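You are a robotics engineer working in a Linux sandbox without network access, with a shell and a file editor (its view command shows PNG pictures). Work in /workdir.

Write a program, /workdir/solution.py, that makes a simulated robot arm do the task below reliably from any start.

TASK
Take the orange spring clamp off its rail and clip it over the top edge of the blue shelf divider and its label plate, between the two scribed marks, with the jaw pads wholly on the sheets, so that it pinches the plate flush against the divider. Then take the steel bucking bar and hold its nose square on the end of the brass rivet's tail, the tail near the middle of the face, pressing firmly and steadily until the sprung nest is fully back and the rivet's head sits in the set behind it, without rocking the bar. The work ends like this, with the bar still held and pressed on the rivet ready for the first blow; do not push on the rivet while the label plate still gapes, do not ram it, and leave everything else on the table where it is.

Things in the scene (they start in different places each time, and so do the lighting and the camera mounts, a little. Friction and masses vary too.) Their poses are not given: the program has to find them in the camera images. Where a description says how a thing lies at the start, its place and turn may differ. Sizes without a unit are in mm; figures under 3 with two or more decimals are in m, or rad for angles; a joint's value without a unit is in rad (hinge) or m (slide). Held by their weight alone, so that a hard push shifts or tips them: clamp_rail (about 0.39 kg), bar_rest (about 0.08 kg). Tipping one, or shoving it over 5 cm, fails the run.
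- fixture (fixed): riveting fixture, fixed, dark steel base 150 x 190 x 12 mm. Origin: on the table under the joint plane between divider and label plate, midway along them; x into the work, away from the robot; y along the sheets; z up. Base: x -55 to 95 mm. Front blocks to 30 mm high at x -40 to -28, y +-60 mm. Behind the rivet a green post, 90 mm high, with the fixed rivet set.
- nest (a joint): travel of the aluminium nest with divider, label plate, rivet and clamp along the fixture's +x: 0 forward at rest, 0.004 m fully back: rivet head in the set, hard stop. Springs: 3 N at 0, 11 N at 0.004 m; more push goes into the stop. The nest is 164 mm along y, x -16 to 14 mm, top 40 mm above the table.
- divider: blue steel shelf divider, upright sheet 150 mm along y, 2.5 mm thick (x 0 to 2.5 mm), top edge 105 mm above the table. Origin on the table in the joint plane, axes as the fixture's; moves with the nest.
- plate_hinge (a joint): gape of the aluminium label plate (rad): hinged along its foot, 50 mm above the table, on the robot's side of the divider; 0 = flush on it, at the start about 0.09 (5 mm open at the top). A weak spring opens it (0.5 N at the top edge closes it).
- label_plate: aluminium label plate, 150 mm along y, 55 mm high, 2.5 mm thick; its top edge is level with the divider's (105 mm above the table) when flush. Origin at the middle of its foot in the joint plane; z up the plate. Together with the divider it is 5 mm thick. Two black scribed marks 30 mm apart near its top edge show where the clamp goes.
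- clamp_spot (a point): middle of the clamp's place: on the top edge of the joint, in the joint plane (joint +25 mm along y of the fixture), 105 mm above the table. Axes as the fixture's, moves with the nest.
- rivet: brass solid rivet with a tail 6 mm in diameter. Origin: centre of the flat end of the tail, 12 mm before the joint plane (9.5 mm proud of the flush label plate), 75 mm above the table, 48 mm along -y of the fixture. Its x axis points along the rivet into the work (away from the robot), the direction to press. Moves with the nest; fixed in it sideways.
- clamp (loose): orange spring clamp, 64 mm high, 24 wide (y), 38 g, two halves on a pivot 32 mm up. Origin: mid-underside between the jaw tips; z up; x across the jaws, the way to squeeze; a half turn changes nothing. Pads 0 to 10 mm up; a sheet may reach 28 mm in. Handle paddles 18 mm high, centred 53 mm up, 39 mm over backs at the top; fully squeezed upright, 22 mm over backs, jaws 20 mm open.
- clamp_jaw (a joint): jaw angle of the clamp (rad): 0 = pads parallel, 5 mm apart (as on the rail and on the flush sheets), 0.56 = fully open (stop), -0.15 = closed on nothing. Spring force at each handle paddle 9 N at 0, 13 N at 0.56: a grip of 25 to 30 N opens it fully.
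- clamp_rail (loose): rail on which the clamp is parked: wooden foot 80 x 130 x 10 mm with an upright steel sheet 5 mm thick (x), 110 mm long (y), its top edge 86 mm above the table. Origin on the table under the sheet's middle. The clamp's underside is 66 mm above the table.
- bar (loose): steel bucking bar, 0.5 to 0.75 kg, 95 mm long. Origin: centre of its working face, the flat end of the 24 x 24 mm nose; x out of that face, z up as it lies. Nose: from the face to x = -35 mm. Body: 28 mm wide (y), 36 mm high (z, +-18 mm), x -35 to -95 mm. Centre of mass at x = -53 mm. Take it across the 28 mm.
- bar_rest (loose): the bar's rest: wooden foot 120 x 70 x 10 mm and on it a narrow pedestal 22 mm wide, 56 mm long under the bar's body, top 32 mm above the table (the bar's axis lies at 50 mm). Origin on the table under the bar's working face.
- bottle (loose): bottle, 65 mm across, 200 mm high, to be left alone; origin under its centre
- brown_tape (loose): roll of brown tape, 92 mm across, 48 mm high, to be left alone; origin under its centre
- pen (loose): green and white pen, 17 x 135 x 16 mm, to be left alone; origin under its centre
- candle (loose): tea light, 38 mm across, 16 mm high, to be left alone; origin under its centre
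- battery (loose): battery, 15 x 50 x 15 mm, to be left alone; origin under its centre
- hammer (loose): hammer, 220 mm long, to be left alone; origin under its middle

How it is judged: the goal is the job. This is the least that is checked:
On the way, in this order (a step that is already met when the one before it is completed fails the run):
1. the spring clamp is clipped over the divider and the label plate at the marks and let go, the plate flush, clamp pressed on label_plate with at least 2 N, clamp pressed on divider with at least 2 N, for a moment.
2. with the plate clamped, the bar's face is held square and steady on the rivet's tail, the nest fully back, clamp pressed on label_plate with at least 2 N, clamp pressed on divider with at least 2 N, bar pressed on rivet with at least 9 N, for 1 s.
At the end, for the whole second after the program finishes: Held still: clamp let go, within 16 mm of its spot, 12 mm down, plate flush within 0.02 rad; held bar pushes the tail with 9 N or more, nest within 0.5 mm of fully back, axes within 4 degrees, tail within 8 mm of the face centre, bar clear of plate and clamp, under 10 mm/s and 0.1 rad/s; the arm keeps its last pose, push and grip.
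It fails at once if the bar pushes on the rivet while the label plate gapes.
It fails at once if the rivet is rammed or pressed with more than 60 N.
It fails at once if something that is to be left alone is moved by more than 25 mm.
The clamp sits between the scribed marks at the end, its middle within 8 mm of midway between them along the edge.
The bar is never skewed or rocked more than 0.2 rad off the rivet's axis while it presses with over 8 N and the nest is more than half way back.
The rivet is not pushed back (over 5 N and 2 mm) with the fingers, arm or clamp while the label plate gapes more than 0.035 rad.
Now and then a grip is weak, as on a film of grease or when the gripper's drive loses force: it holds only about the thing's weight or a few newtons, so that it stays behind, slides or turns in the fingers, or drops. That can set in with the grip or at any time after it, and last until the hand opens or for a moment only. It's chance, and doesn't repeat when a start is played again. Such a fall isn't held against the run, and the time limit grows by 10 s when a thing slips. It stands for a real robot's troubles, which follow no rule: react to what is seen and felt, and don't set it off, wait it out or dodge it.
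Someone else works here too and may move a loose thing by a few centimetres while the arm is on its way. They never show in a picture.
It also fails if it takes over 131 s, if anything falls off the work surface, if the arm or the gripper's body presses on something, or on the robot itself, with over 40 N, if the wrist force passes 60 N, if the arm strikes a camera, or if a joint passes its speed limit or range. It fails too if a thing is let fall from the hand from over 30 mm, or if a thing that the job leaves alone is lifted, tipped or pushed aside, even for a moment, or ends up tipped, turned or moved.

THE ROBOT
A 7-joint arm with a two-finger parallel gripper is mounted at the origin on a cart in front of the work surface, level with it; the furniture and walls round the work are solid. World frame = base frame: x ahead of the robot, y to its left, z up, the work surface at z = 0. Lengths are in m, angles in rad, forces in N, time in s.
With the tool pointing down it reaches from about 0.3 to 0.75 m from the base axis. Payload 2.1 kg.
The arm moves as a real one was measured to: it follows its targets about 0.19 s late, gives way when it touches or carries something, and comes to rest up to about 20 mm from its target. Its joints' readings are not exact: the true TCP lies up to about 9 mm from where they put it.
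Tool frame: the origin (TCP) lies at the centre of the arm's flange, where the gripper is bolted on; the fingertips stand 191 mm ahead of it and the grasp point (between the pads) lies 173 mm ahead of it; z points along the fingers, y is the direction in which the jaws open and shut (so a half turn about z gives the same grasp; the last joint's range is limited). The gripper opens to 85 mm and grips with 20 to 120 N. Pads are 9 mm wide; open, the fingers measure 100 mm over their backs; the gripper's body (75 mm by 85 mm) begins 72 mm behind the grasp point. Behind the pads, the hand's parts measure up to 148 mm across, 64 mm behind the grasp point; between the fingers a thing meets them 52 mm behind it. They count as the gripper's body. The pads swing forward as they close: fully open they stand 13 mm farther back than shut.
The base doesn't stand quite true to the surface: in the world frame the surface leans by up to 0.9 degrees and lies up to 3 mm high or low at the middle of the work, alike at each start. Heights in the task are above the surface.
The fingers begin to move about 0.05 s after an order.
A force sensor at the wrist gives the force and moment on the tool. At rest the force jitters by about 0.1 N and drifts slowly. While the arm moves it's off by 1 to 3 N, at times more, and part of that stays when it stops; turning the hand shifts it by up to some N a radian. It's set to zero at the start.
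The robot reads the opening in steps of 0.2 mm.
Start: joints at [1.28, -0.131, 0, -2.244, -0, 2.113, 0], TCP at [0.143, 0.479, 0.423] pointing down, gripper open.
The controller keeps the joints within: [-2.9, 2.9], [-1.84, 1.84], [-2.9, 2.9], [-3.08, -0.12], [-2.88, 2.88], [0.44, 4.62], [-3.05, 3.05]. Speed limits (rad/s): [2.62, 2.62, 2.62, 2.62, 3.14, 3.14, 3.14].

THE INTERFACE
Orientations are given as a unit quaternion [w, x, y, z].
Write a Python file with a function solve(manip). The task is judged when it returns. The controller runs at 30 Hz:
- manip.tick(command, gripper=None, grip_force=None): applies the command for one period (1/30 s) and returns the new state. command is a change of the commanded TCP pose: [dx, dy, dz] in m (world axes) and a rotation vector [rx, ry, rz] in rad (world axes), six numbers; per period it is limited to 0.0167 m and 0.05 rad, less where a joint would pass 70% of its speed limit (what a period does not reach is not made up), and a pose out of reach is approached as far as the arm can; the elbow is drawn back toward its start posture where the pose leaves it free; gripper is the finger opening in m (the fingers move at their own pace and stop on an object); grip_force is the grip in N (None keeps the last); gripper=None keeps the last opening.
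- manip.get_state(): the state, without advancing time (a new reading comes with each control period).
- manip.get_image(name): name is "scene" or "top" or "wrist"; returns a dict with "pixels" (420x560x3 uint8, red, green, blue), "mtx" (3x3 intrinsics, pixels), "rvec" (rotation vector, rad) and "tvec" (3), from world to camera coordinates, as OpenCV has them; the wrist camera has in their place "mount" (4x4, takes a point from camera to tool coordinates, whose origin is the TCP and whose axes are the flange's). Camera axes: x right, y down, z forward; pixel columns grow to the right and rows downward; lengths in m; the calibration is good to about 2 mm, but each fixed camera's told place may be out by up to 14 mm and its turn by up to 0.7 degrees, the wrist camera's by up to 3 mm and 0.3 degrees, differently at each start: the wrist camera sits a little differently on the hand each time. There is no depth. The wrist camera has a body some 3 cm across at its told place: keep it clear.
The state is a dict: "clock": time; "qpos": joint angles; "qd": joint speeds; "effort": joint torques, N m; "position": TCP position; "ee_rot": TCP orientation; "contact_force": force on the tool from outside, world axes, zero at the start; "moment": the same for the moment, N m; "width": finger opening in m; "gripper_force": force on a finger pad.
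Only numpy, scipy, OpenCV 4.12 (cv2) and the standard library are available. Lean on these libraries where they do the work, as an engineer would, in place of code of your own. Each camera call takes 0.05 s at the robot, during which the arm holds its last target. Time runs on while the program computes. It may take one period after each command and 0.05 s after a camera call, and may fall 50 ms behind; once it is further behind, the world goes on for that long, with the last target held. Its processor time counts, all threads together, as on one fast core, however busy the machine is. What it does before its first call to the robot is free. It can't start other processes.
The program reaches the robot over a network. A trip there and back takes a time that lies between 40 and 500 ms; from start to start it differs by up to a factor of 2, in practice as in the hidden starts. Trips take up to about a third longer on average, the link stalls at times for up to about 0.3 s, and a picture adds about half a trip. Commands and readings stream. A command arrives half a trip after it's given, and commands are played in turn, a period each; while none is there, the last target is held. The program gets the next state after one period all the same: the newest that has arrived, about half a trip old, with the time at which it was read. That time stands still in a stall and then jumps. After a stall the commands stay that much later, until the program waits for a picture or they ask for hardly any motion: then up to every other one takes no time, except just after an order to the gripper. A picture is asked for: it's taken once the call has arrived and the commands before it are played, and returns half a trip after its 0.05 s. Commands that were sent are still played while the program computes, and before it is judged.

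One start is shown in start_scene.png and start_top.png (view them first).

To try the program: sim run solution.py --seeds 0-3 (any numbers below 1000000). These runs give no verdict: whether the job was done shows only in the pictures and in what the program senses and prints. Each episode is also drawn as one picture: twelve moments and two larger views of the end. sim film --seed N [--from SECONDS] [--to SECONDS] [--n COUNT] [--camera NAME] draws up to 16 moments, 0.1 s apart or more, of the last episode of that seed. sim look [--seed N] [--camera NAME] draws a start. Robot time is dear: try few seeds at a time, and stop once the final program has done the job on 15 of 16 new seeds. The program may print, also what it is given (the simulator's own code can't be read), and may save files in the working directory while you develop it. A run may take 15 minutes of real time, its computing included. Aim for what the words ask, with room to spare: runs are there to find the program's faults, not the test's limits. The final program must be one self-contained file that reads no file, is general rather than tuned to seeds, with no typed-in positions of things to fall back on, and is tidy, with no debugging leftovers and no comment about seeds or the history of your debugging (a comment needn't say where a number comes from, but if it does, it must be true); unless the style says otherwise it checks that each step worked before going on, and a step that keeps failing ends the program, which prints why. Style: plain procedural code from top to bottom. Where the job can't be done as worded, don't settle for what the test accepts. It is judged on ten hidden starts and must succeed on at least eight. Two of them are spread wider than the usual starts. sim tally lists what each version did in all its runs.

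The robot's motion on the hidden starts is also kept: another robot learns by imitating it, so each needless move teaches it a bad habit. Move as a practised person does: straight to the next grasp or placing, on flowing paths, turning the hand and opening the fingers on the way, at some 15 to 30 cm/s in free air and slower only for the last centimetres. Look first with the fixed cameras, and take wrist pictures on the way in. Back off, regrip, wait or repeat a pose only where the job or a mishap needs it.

View /workdir/start_scene.png

View /workdir/start_top.png

```bash
cd /workdir; ls -la; sim --help; which python python3; python3 -c "import cv2,scipy,numpy;print(cv2.__version__,scipy.__version__,numpy.__version__)"; nproc; pip list 2>/dev/null
```

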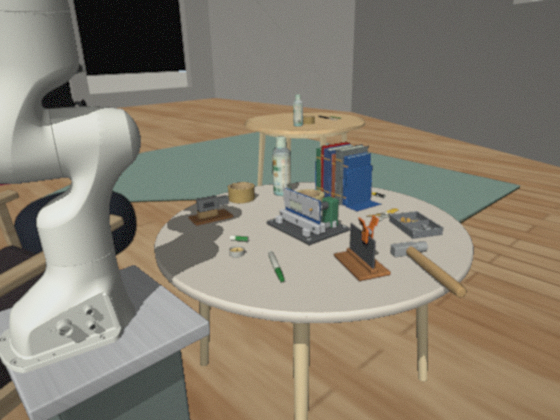

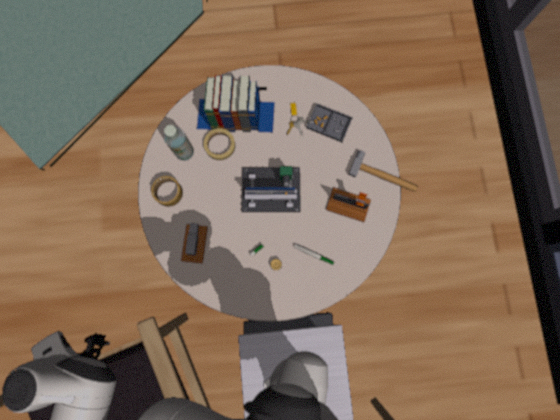

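```text
total 772
drwxr-xr-x  3 agent agent   4096 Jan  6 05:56 .
drwxr-xr-x 23 root  root    4096 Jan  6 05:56 ..
drwxr-xr-x  2 agent agent   4096 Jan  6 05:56 pics
-rw-r--r--  1 agent agent 377373 Jan  1  1970 start_scene.png
-rw-r--r--  1 agent agent 395536 Jan  1  1970 start_top.png
usage: sim [-h] {run,look,film,tally} ...

positional arguments:
  {run,look,film,tally}

options:
  -h, --help            show this help message and exit
/bin/python
/bin/python3
4.12.0 1.16.1 2.3.5
4
```

```bash
cd /workdir; sim run --help; sim look --help; sim film --help; sim tally; ls pics; for s in 0 1 2 3; do sim look --seed $s; done; ls pics
```

```text
usage: sim run [-h] [--seeds SEEDS] [--film] program

positional arguments:
  program

options:
  -h, --help     show this help message and exit
  --seeds SEEDS
  --film
usage: sim look [-h] [--seed SEED] [--camera CAMERA]

options:
  -h, --help       show this help message and exit
  --seed SEED
  --camera CAMERA
usage: sim film [-h] [--seed SEED] [--from START] [--to STOP] [--n N]
                [--camera CAMERA]

options:
  -h, --help       show this help message and exit
  --seed SEED
  --from START
  --to STOP
  --n N
  --camera CAMERA
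no runs yet
picture: /workdir/pics/look_1.png
picture: /workdir/pics/look_2.png
picture: /workdir/pics/look_3.png
picture: /workdir/pics/look_4.png
look_1.png
look_2.png
look_3.png
look_4.png
```

View /workdir/pics/look_1.png

```bash
cd /workdir; cat > grab.py <<'E'
import numpy as np, cv2, pickle, time, os
def solve(manip):
    d={n:manip.get_image(n) for n in ("scene","top","wrist")}
    d['state']=manip.get_state()
    os.makedirs('data',exist_ok=True)
    k=len([f for f in os.listdir('data') if f.startswith('s')])
    pickle.dump(d,open('data/s%d.pkl'%k,'wb'))
    np.set_printoptions(precision=4,suppress=True)
    print(k,{n:{a:b for a,b in d[n].items() if a!='pixels'} for n in ("scene","top","wrist")},d['state'])
E
sim run grab.py --seeds 0; ls data pics
```

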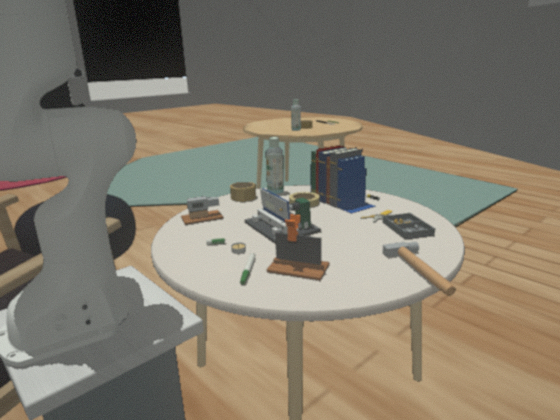

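```text
seed 0: ran (3.28 s)
  peaks (forces smoothed over 0.04 s; joint_speed as a share of its limit): {'wrist_N': 0.03, 'joint_speed': 0.0}
  printed:
    0 {'scene': {'mtx': array([[414.2873,   0.    , 284.5391],
           [  0.    , 414.2873, 209.5671],
           [  0.    ,   0.    ,   1.    ]]), 'rvec': array([ 1.7899, -0.742 ,  0.4744]), 'tvec': array([-0.3765,  0.2146,  0.8073])}, 'top': {'mtx': array([[444.3402,   0.    , 279.6608],
           [  0.    , 444.3402, 202.108 ],
           [  0.    ,   0.    ,   1.    ]]), 'rvec': array([ 2.1008, -2.1241,  0.2082]), 'tvec': array([0.0294, 0.5472, 1.3062])}, 'wrist': {'mtx': array([[442.0577,   0.    , 277.7416],
           [  0.    , 442.0577, 210.3111],
           [  0.    ,   0.    ,   1.    ]]), 'mount': array([[-0.0008,  0.9595,  0.2818, -0.0813],
           [-1.    , -0.0008, -0.0001, -0.0025],
           [ 0.0002, -0.2818,  0.9595,  0.0209],
           [ 0.    ,  0.    ,  0.    ,  1.    ]])}} {'clock': 1.7917, 'qpos': array([ 1.28  , -0.1283,  0.    , -2.2449, -0.    ,  2.1127, -0.    ]), 'qd': array([ 0.0005, -0.0003, -0.0003, -0.0001,  0.0001, -0.0001, -0.0002]), 'effort': array([  0.0774, -27.1441,  -0.0362,  23.4306,   0.6861,   2.4859,
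            -0.0183]), 'position': array([0.1434, 0.479 , 0.4208]), 'ee_rot': array([ 0.0011,  0.8021,  0.5972, -0.0015]), 'contact_force': array([ 0.0462,  0.1037, -0.0448]), 'moment': array([0.0041, 0.0005, 0.0032]), 'gripper_force': 0.0, 'width': 0.085466}
1 run
data:
s0.pkl

pics:
look_1.png
look_2.png
look_3.png
look_4.png
```

```bash
cd /workdir; sed -i 's/^    print(k,.*/    print(k,d["state"]["clock"],d["top"]["tvec"],d["scene"]["tvec"],d["wrist"]["mount"][:3,3],d["wrist"]["mtx"][0])/' grab.py; for s in 1 2 3 4 5 6 7 8 9 10 11; do sim run grab.py --seeds $s | grep -A1 printed | tail -1; done; ls data pics
python3 -c "
import pickle,cv2,numpy as np
D=[pickle.load(open('data/s%d.pkl'%k,'rb')) for k in range(12)]
for n,(x0,x1,y0,y1) in (('top',(120,440,40,340)),('scene',(140,480,110,320))):
  ims=[cv2.resize(d[n]['pixels'][y0:y1,x0:x1,::-1],None,fx=1.6,fy=1.6,interpolation=cv2.INTER_CUBIC) for d in D]
  cv2.imwrite('m_%s.png'%n,np.vstack([np.hstack(ims[i:i+4]) for i in (0,4,8)]))
cv2.imwrite('m_w.png',D[0]['wrist']['pixels'][:,:,::-1])
"
```

View /workdir/m_top.png

View /workdir/m_scene.png

View /workdir/m_w.png

```text
    1 1.1 [0.027  0.5043 1.3097] [-0.3872  0.2078  0.7769] [-0.0813 -0.0025  0.0209] [442.0577   0.     277.7416]
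    2 1.1333 [0.0309 0.5344 1.3362] [-0.3778  0.1966  0.8076] [-0.0813 -0.0025  0.0209] [442.0577   0.     277.7416]
    3 1.5417 [0.0121 0.5265 1.3354] [-0.3721  0.196   0.7977] [-0.0813 -0.0025  0.0209] [442.0577   0.     277.7416]
    4 1.275 [0.0474 0.5381 1.2891] [-0.3792  0.2046  0.794 ] [-0.0813 -0.0025  0.0209] [442.0577   0.     277.7416]
    5 1.2 [0.0305 0.5325 1.3216] [-0.3761  0.2259  0.7695] [-0.0813 -0.0025  0.0209] [442.0577   0.     277.7416]
    6 1.55 [-0.0138  0.5196  1.3347] [-0.3718  0.2378  0.7803] [-0.0813 -0.0025  0.0209] [442.0577   0.     277.7416]
    7 1.275 [-0.0063  0.5234  1.3011] [-0.3805  0.2214  0.7903] [-0.0813 -0.0025  0.0209] [442.0577   0.     277.7416]
    8 1.35 [0.0503 0.5353 1.3193] [-0.3937  0.2127  0.7877] [-0.0813 -0.0025  0.0209] [442.0577   0.     277.7416]
    9 1.025 [-0.0099  0.5437  1.3203] [-0.3659  0.221   0.7761] [-0.0813 -0.0025  0.0209] [442.0577   0.     277.7416]
    10 1.475 [0.0101 0.527  1.3335] [-0.3842  0.2006  0.7817] [-0.0813 -0.0025  0.0209] [442.0577   0.     277.7416]
    11 1.3333 [0.005  0.5335 1.295 ] [-0.3615  0.1956  0.8068] [-0.0813 -0.0025  0.0209] [442.0577   0.     277.7416]
data:
s0.pkl
s1.pkl
s10.pkl
s11.pkl
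s2.pkl
s3.pkl
s4.pkl
s5.pkl
s6.pkl
s7.pkl
s8.pkl
s9.pkl

pics:
look_1.png
look_2.png
look_3.png
look_4.png
```

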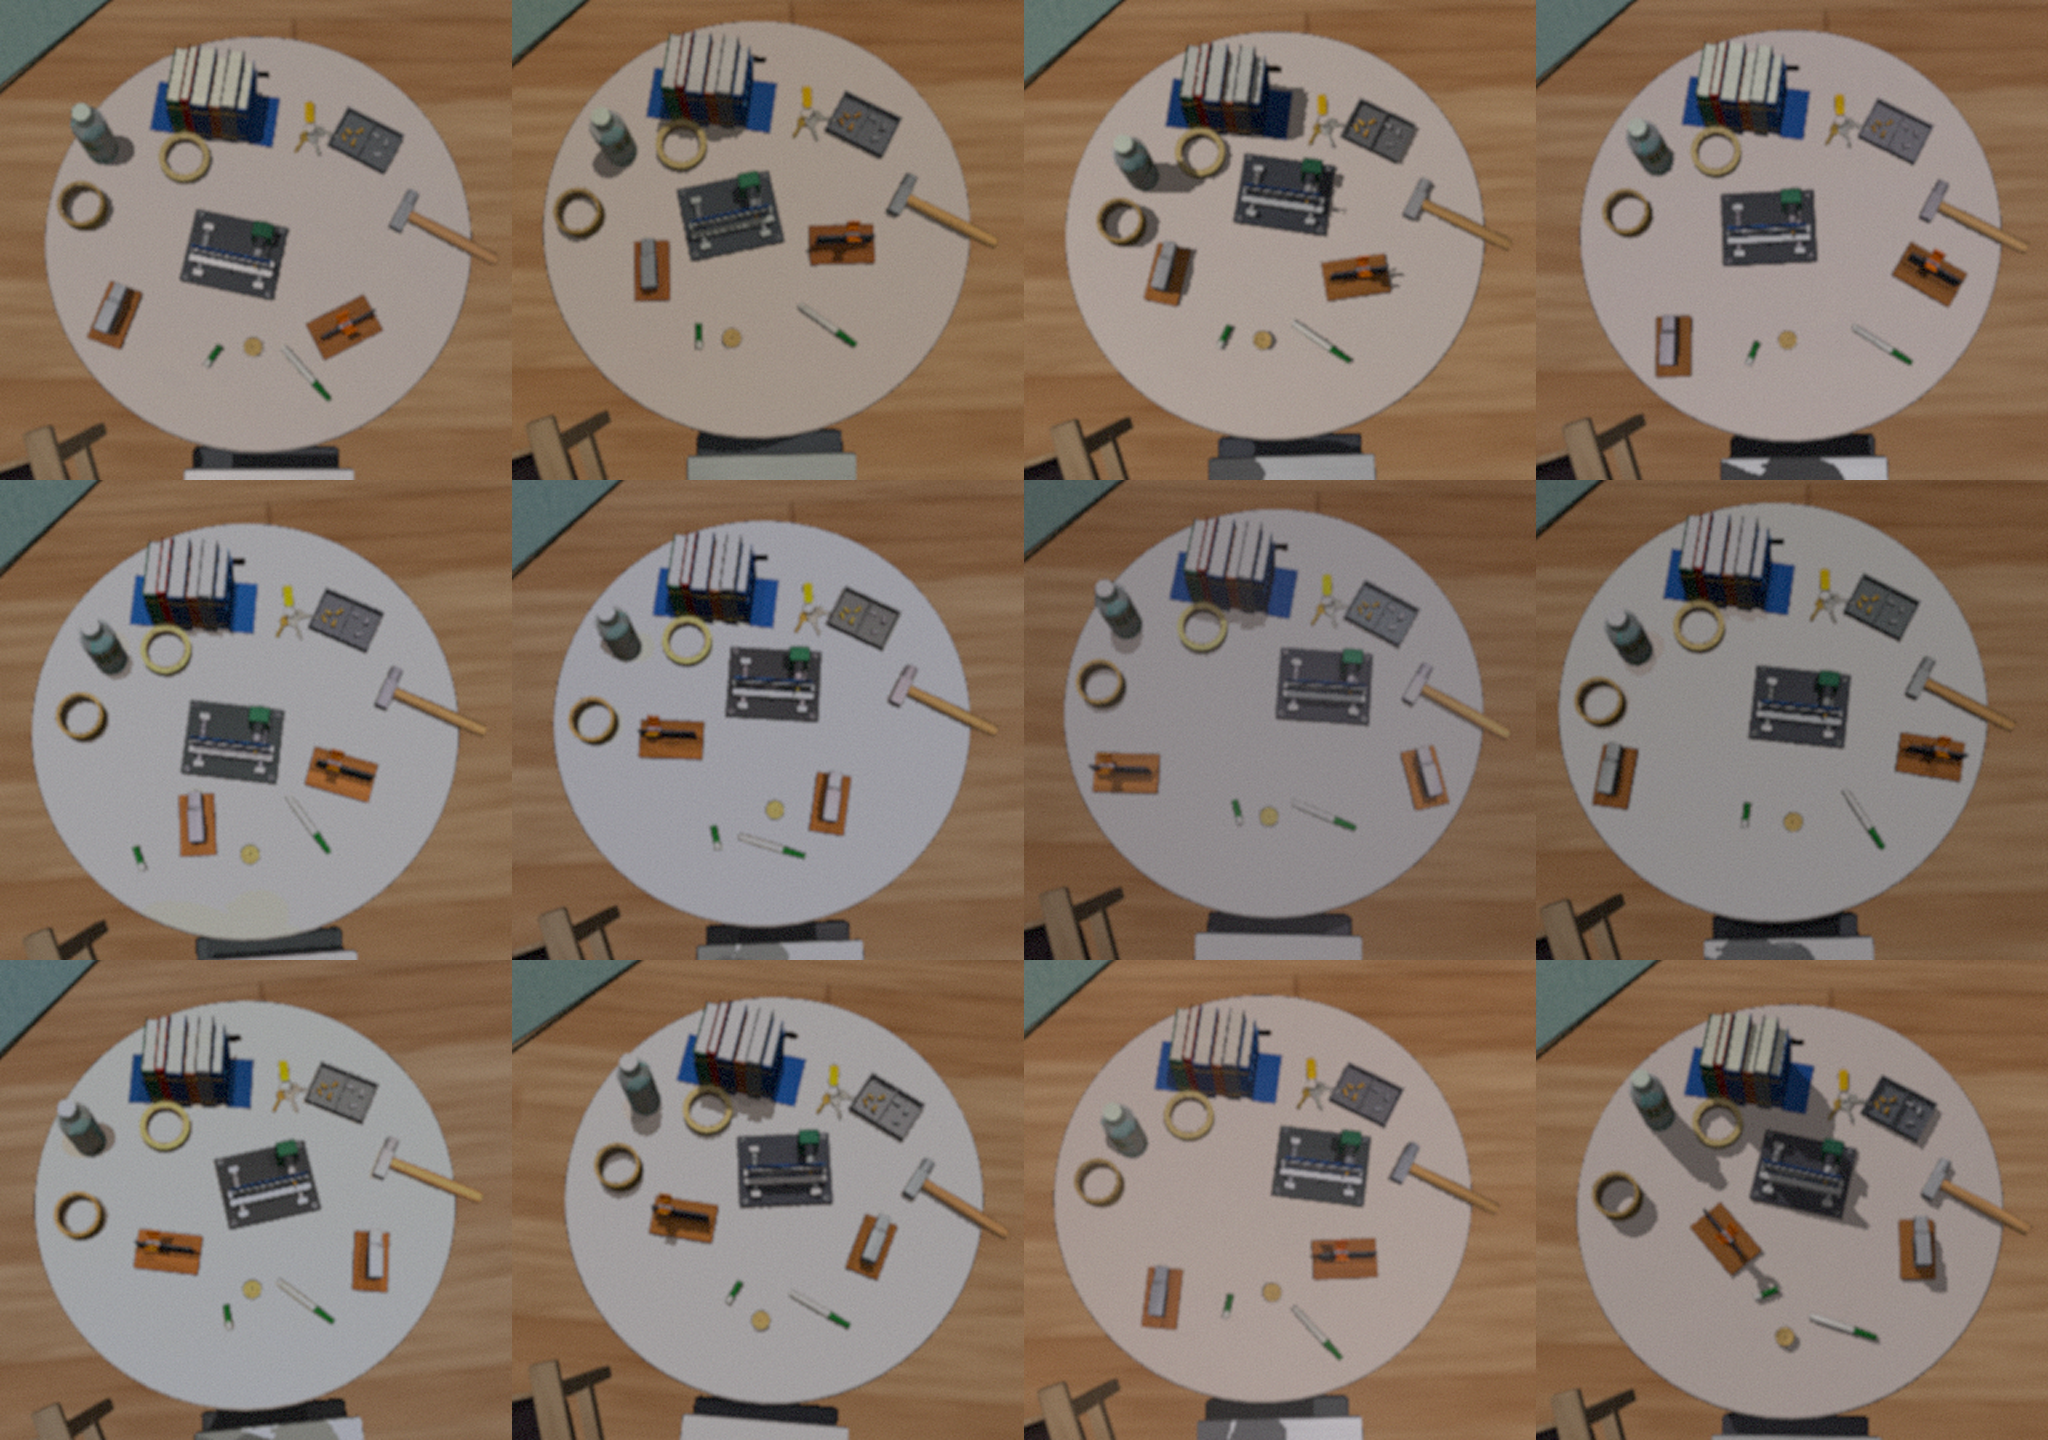

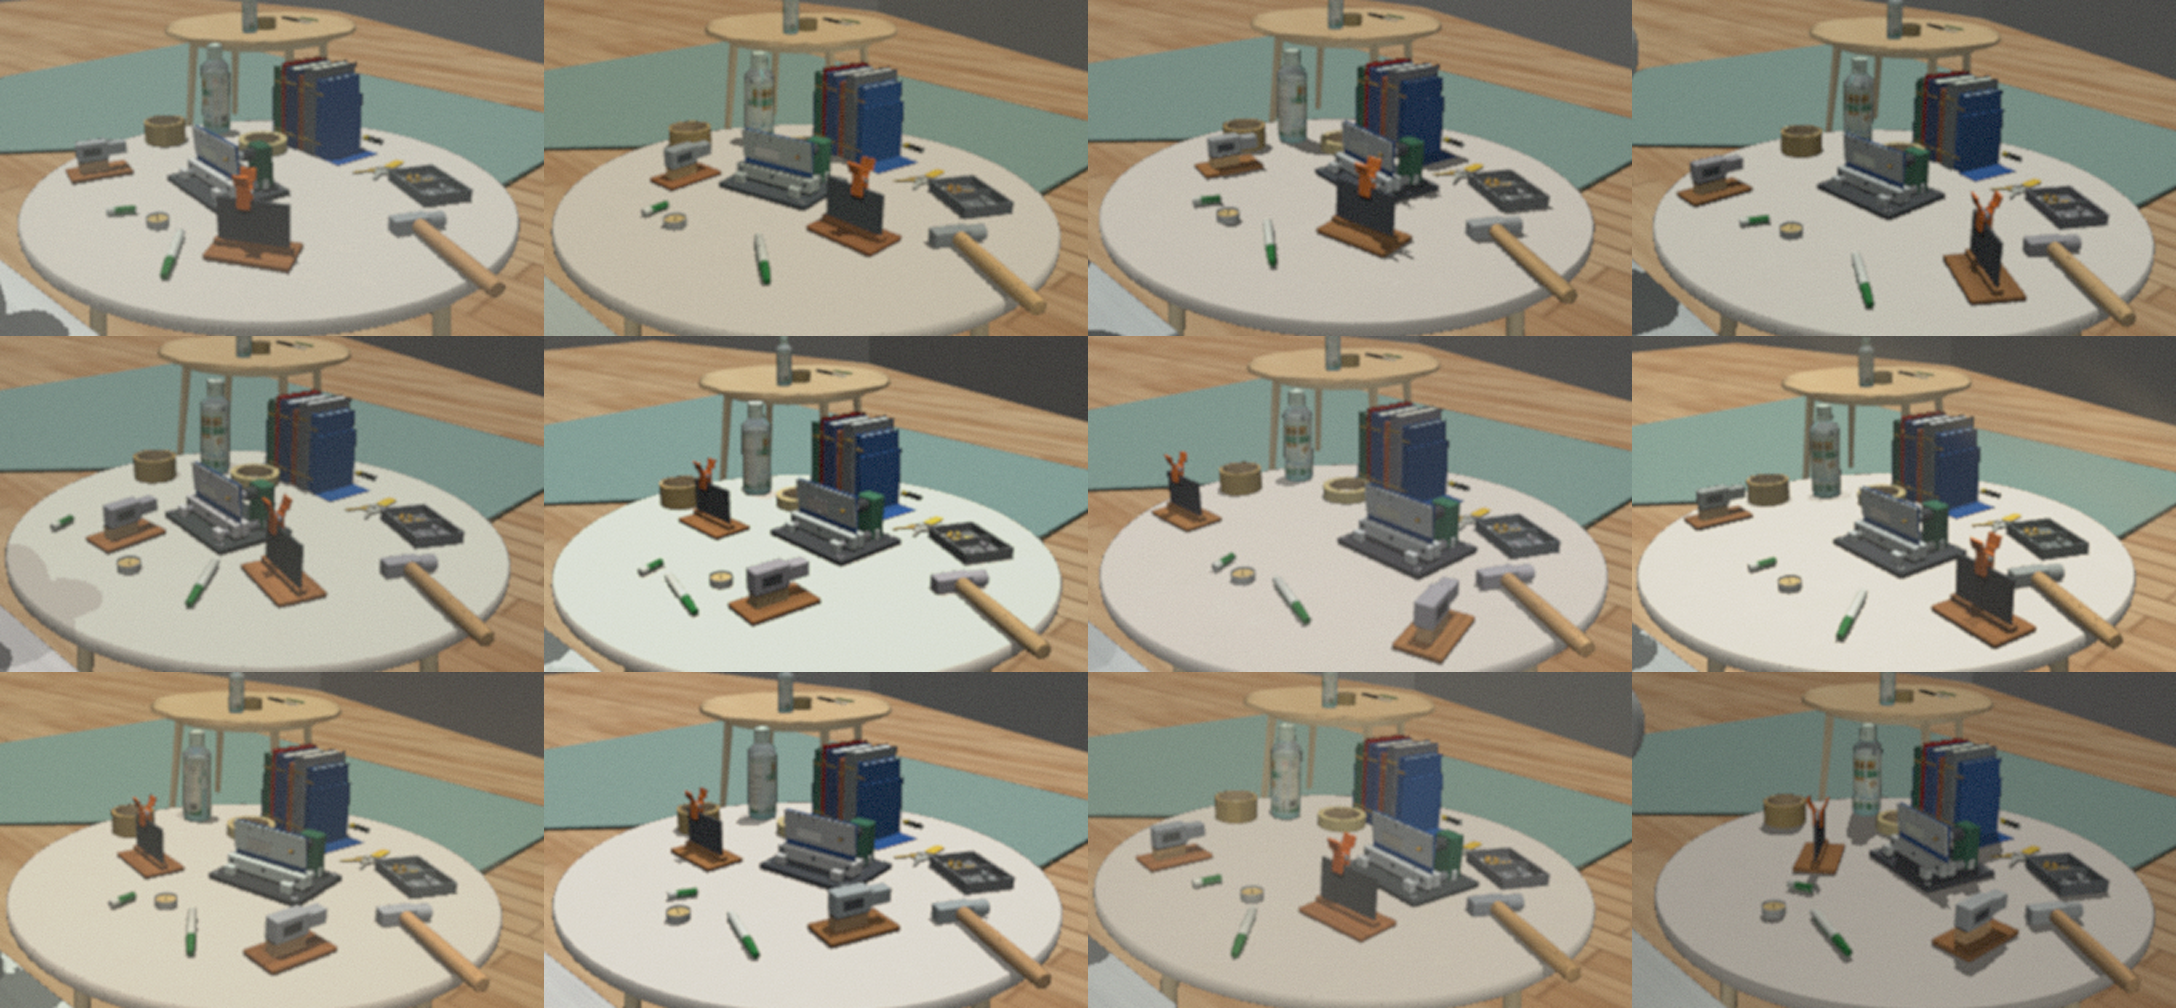

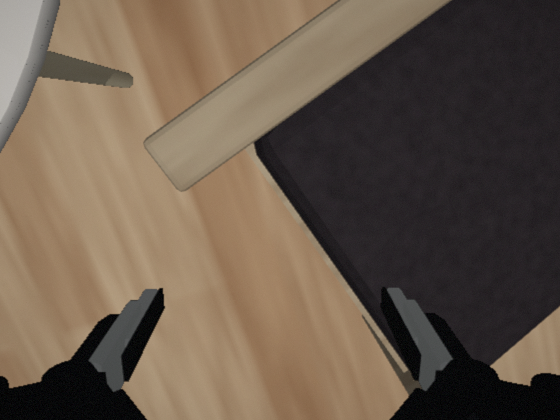

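```bash
cd /workdir; cat > t1.py <<'E'
import pickle,cv2,numpy as np
D=[pickle.load(open('data/s%d.pkl'%k,'rb')) for k in range(12)]
def rect(im,z,res=0.002,x0=0.15,y0=-0.45,n=450):
    R=cv2.Rodrigues(im['rvec'])[0]
    H=im['mtx']@np.c_[R[:,0]*res,R[:,1]*res,R@[x0,y0,z]+im['tvec']]
    return cv2.warpPerspective(im['pixels'],H,(n,n),flags=cv2.INTER_CUBIC|cv2.WARP_INVERSE_MAP)
o=[];o2=[]
for k in (0,2,6,11):
    r=rect(D[k]['top'],0.01,0.001,0.2,-0.45,900)[:,:750]
    o.append(r[:,:,::-1])
cv2.imwrite('a.png',np.vstack([np.hstack(o[:2]),np.hstack(o[2:])]))
for d in D:
    r=rect(d['top'],0.01).astype(np.float32); r=cv2.GaussianBlur(r,(0,0),1)
    t=np.median(r[125:325,100:300].reshape(-1,3),axis=0); n=r/t
    w=(n[...,0]-n[...,2])/(n[...,0]+n[...,2]+.02); g=(n[...,1]-n[...,0])/(n[...,1]+n[...,0]+.02)
    o2.append(np.dstack([(n.max(2)<.6)*120,(g>.2)*255,np.clip(w*400,0,255)]).astype(np.uint8)); print(t)
cv2.imwrite('b.png',np.vstack([np.hstack(o2[i:i+4]) for i in (0,4,8)]))
E
python3 t1.py
```

View /workdir/a.png

View /workdir/b.png

```text
[160.96759 149.67075 143.58588]
[158.45253 144.68246 132.94955]
[167.44641 154.43881 146.48482]
[164.04709 151.94421 148.63205]
[159.41791 158.50226 161.39694]
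[155.1654  154.53273 160.89764]
[141.84746 137.31317 139.52258]
[141.5849  138.29431 137.07892]
[159.71521 161.40869 163.29305]
[160.75778 157.30202 157.71062]
[167.37933 152.86464 146.2727 ]
[154.19287 142.3312  137.66254]
```

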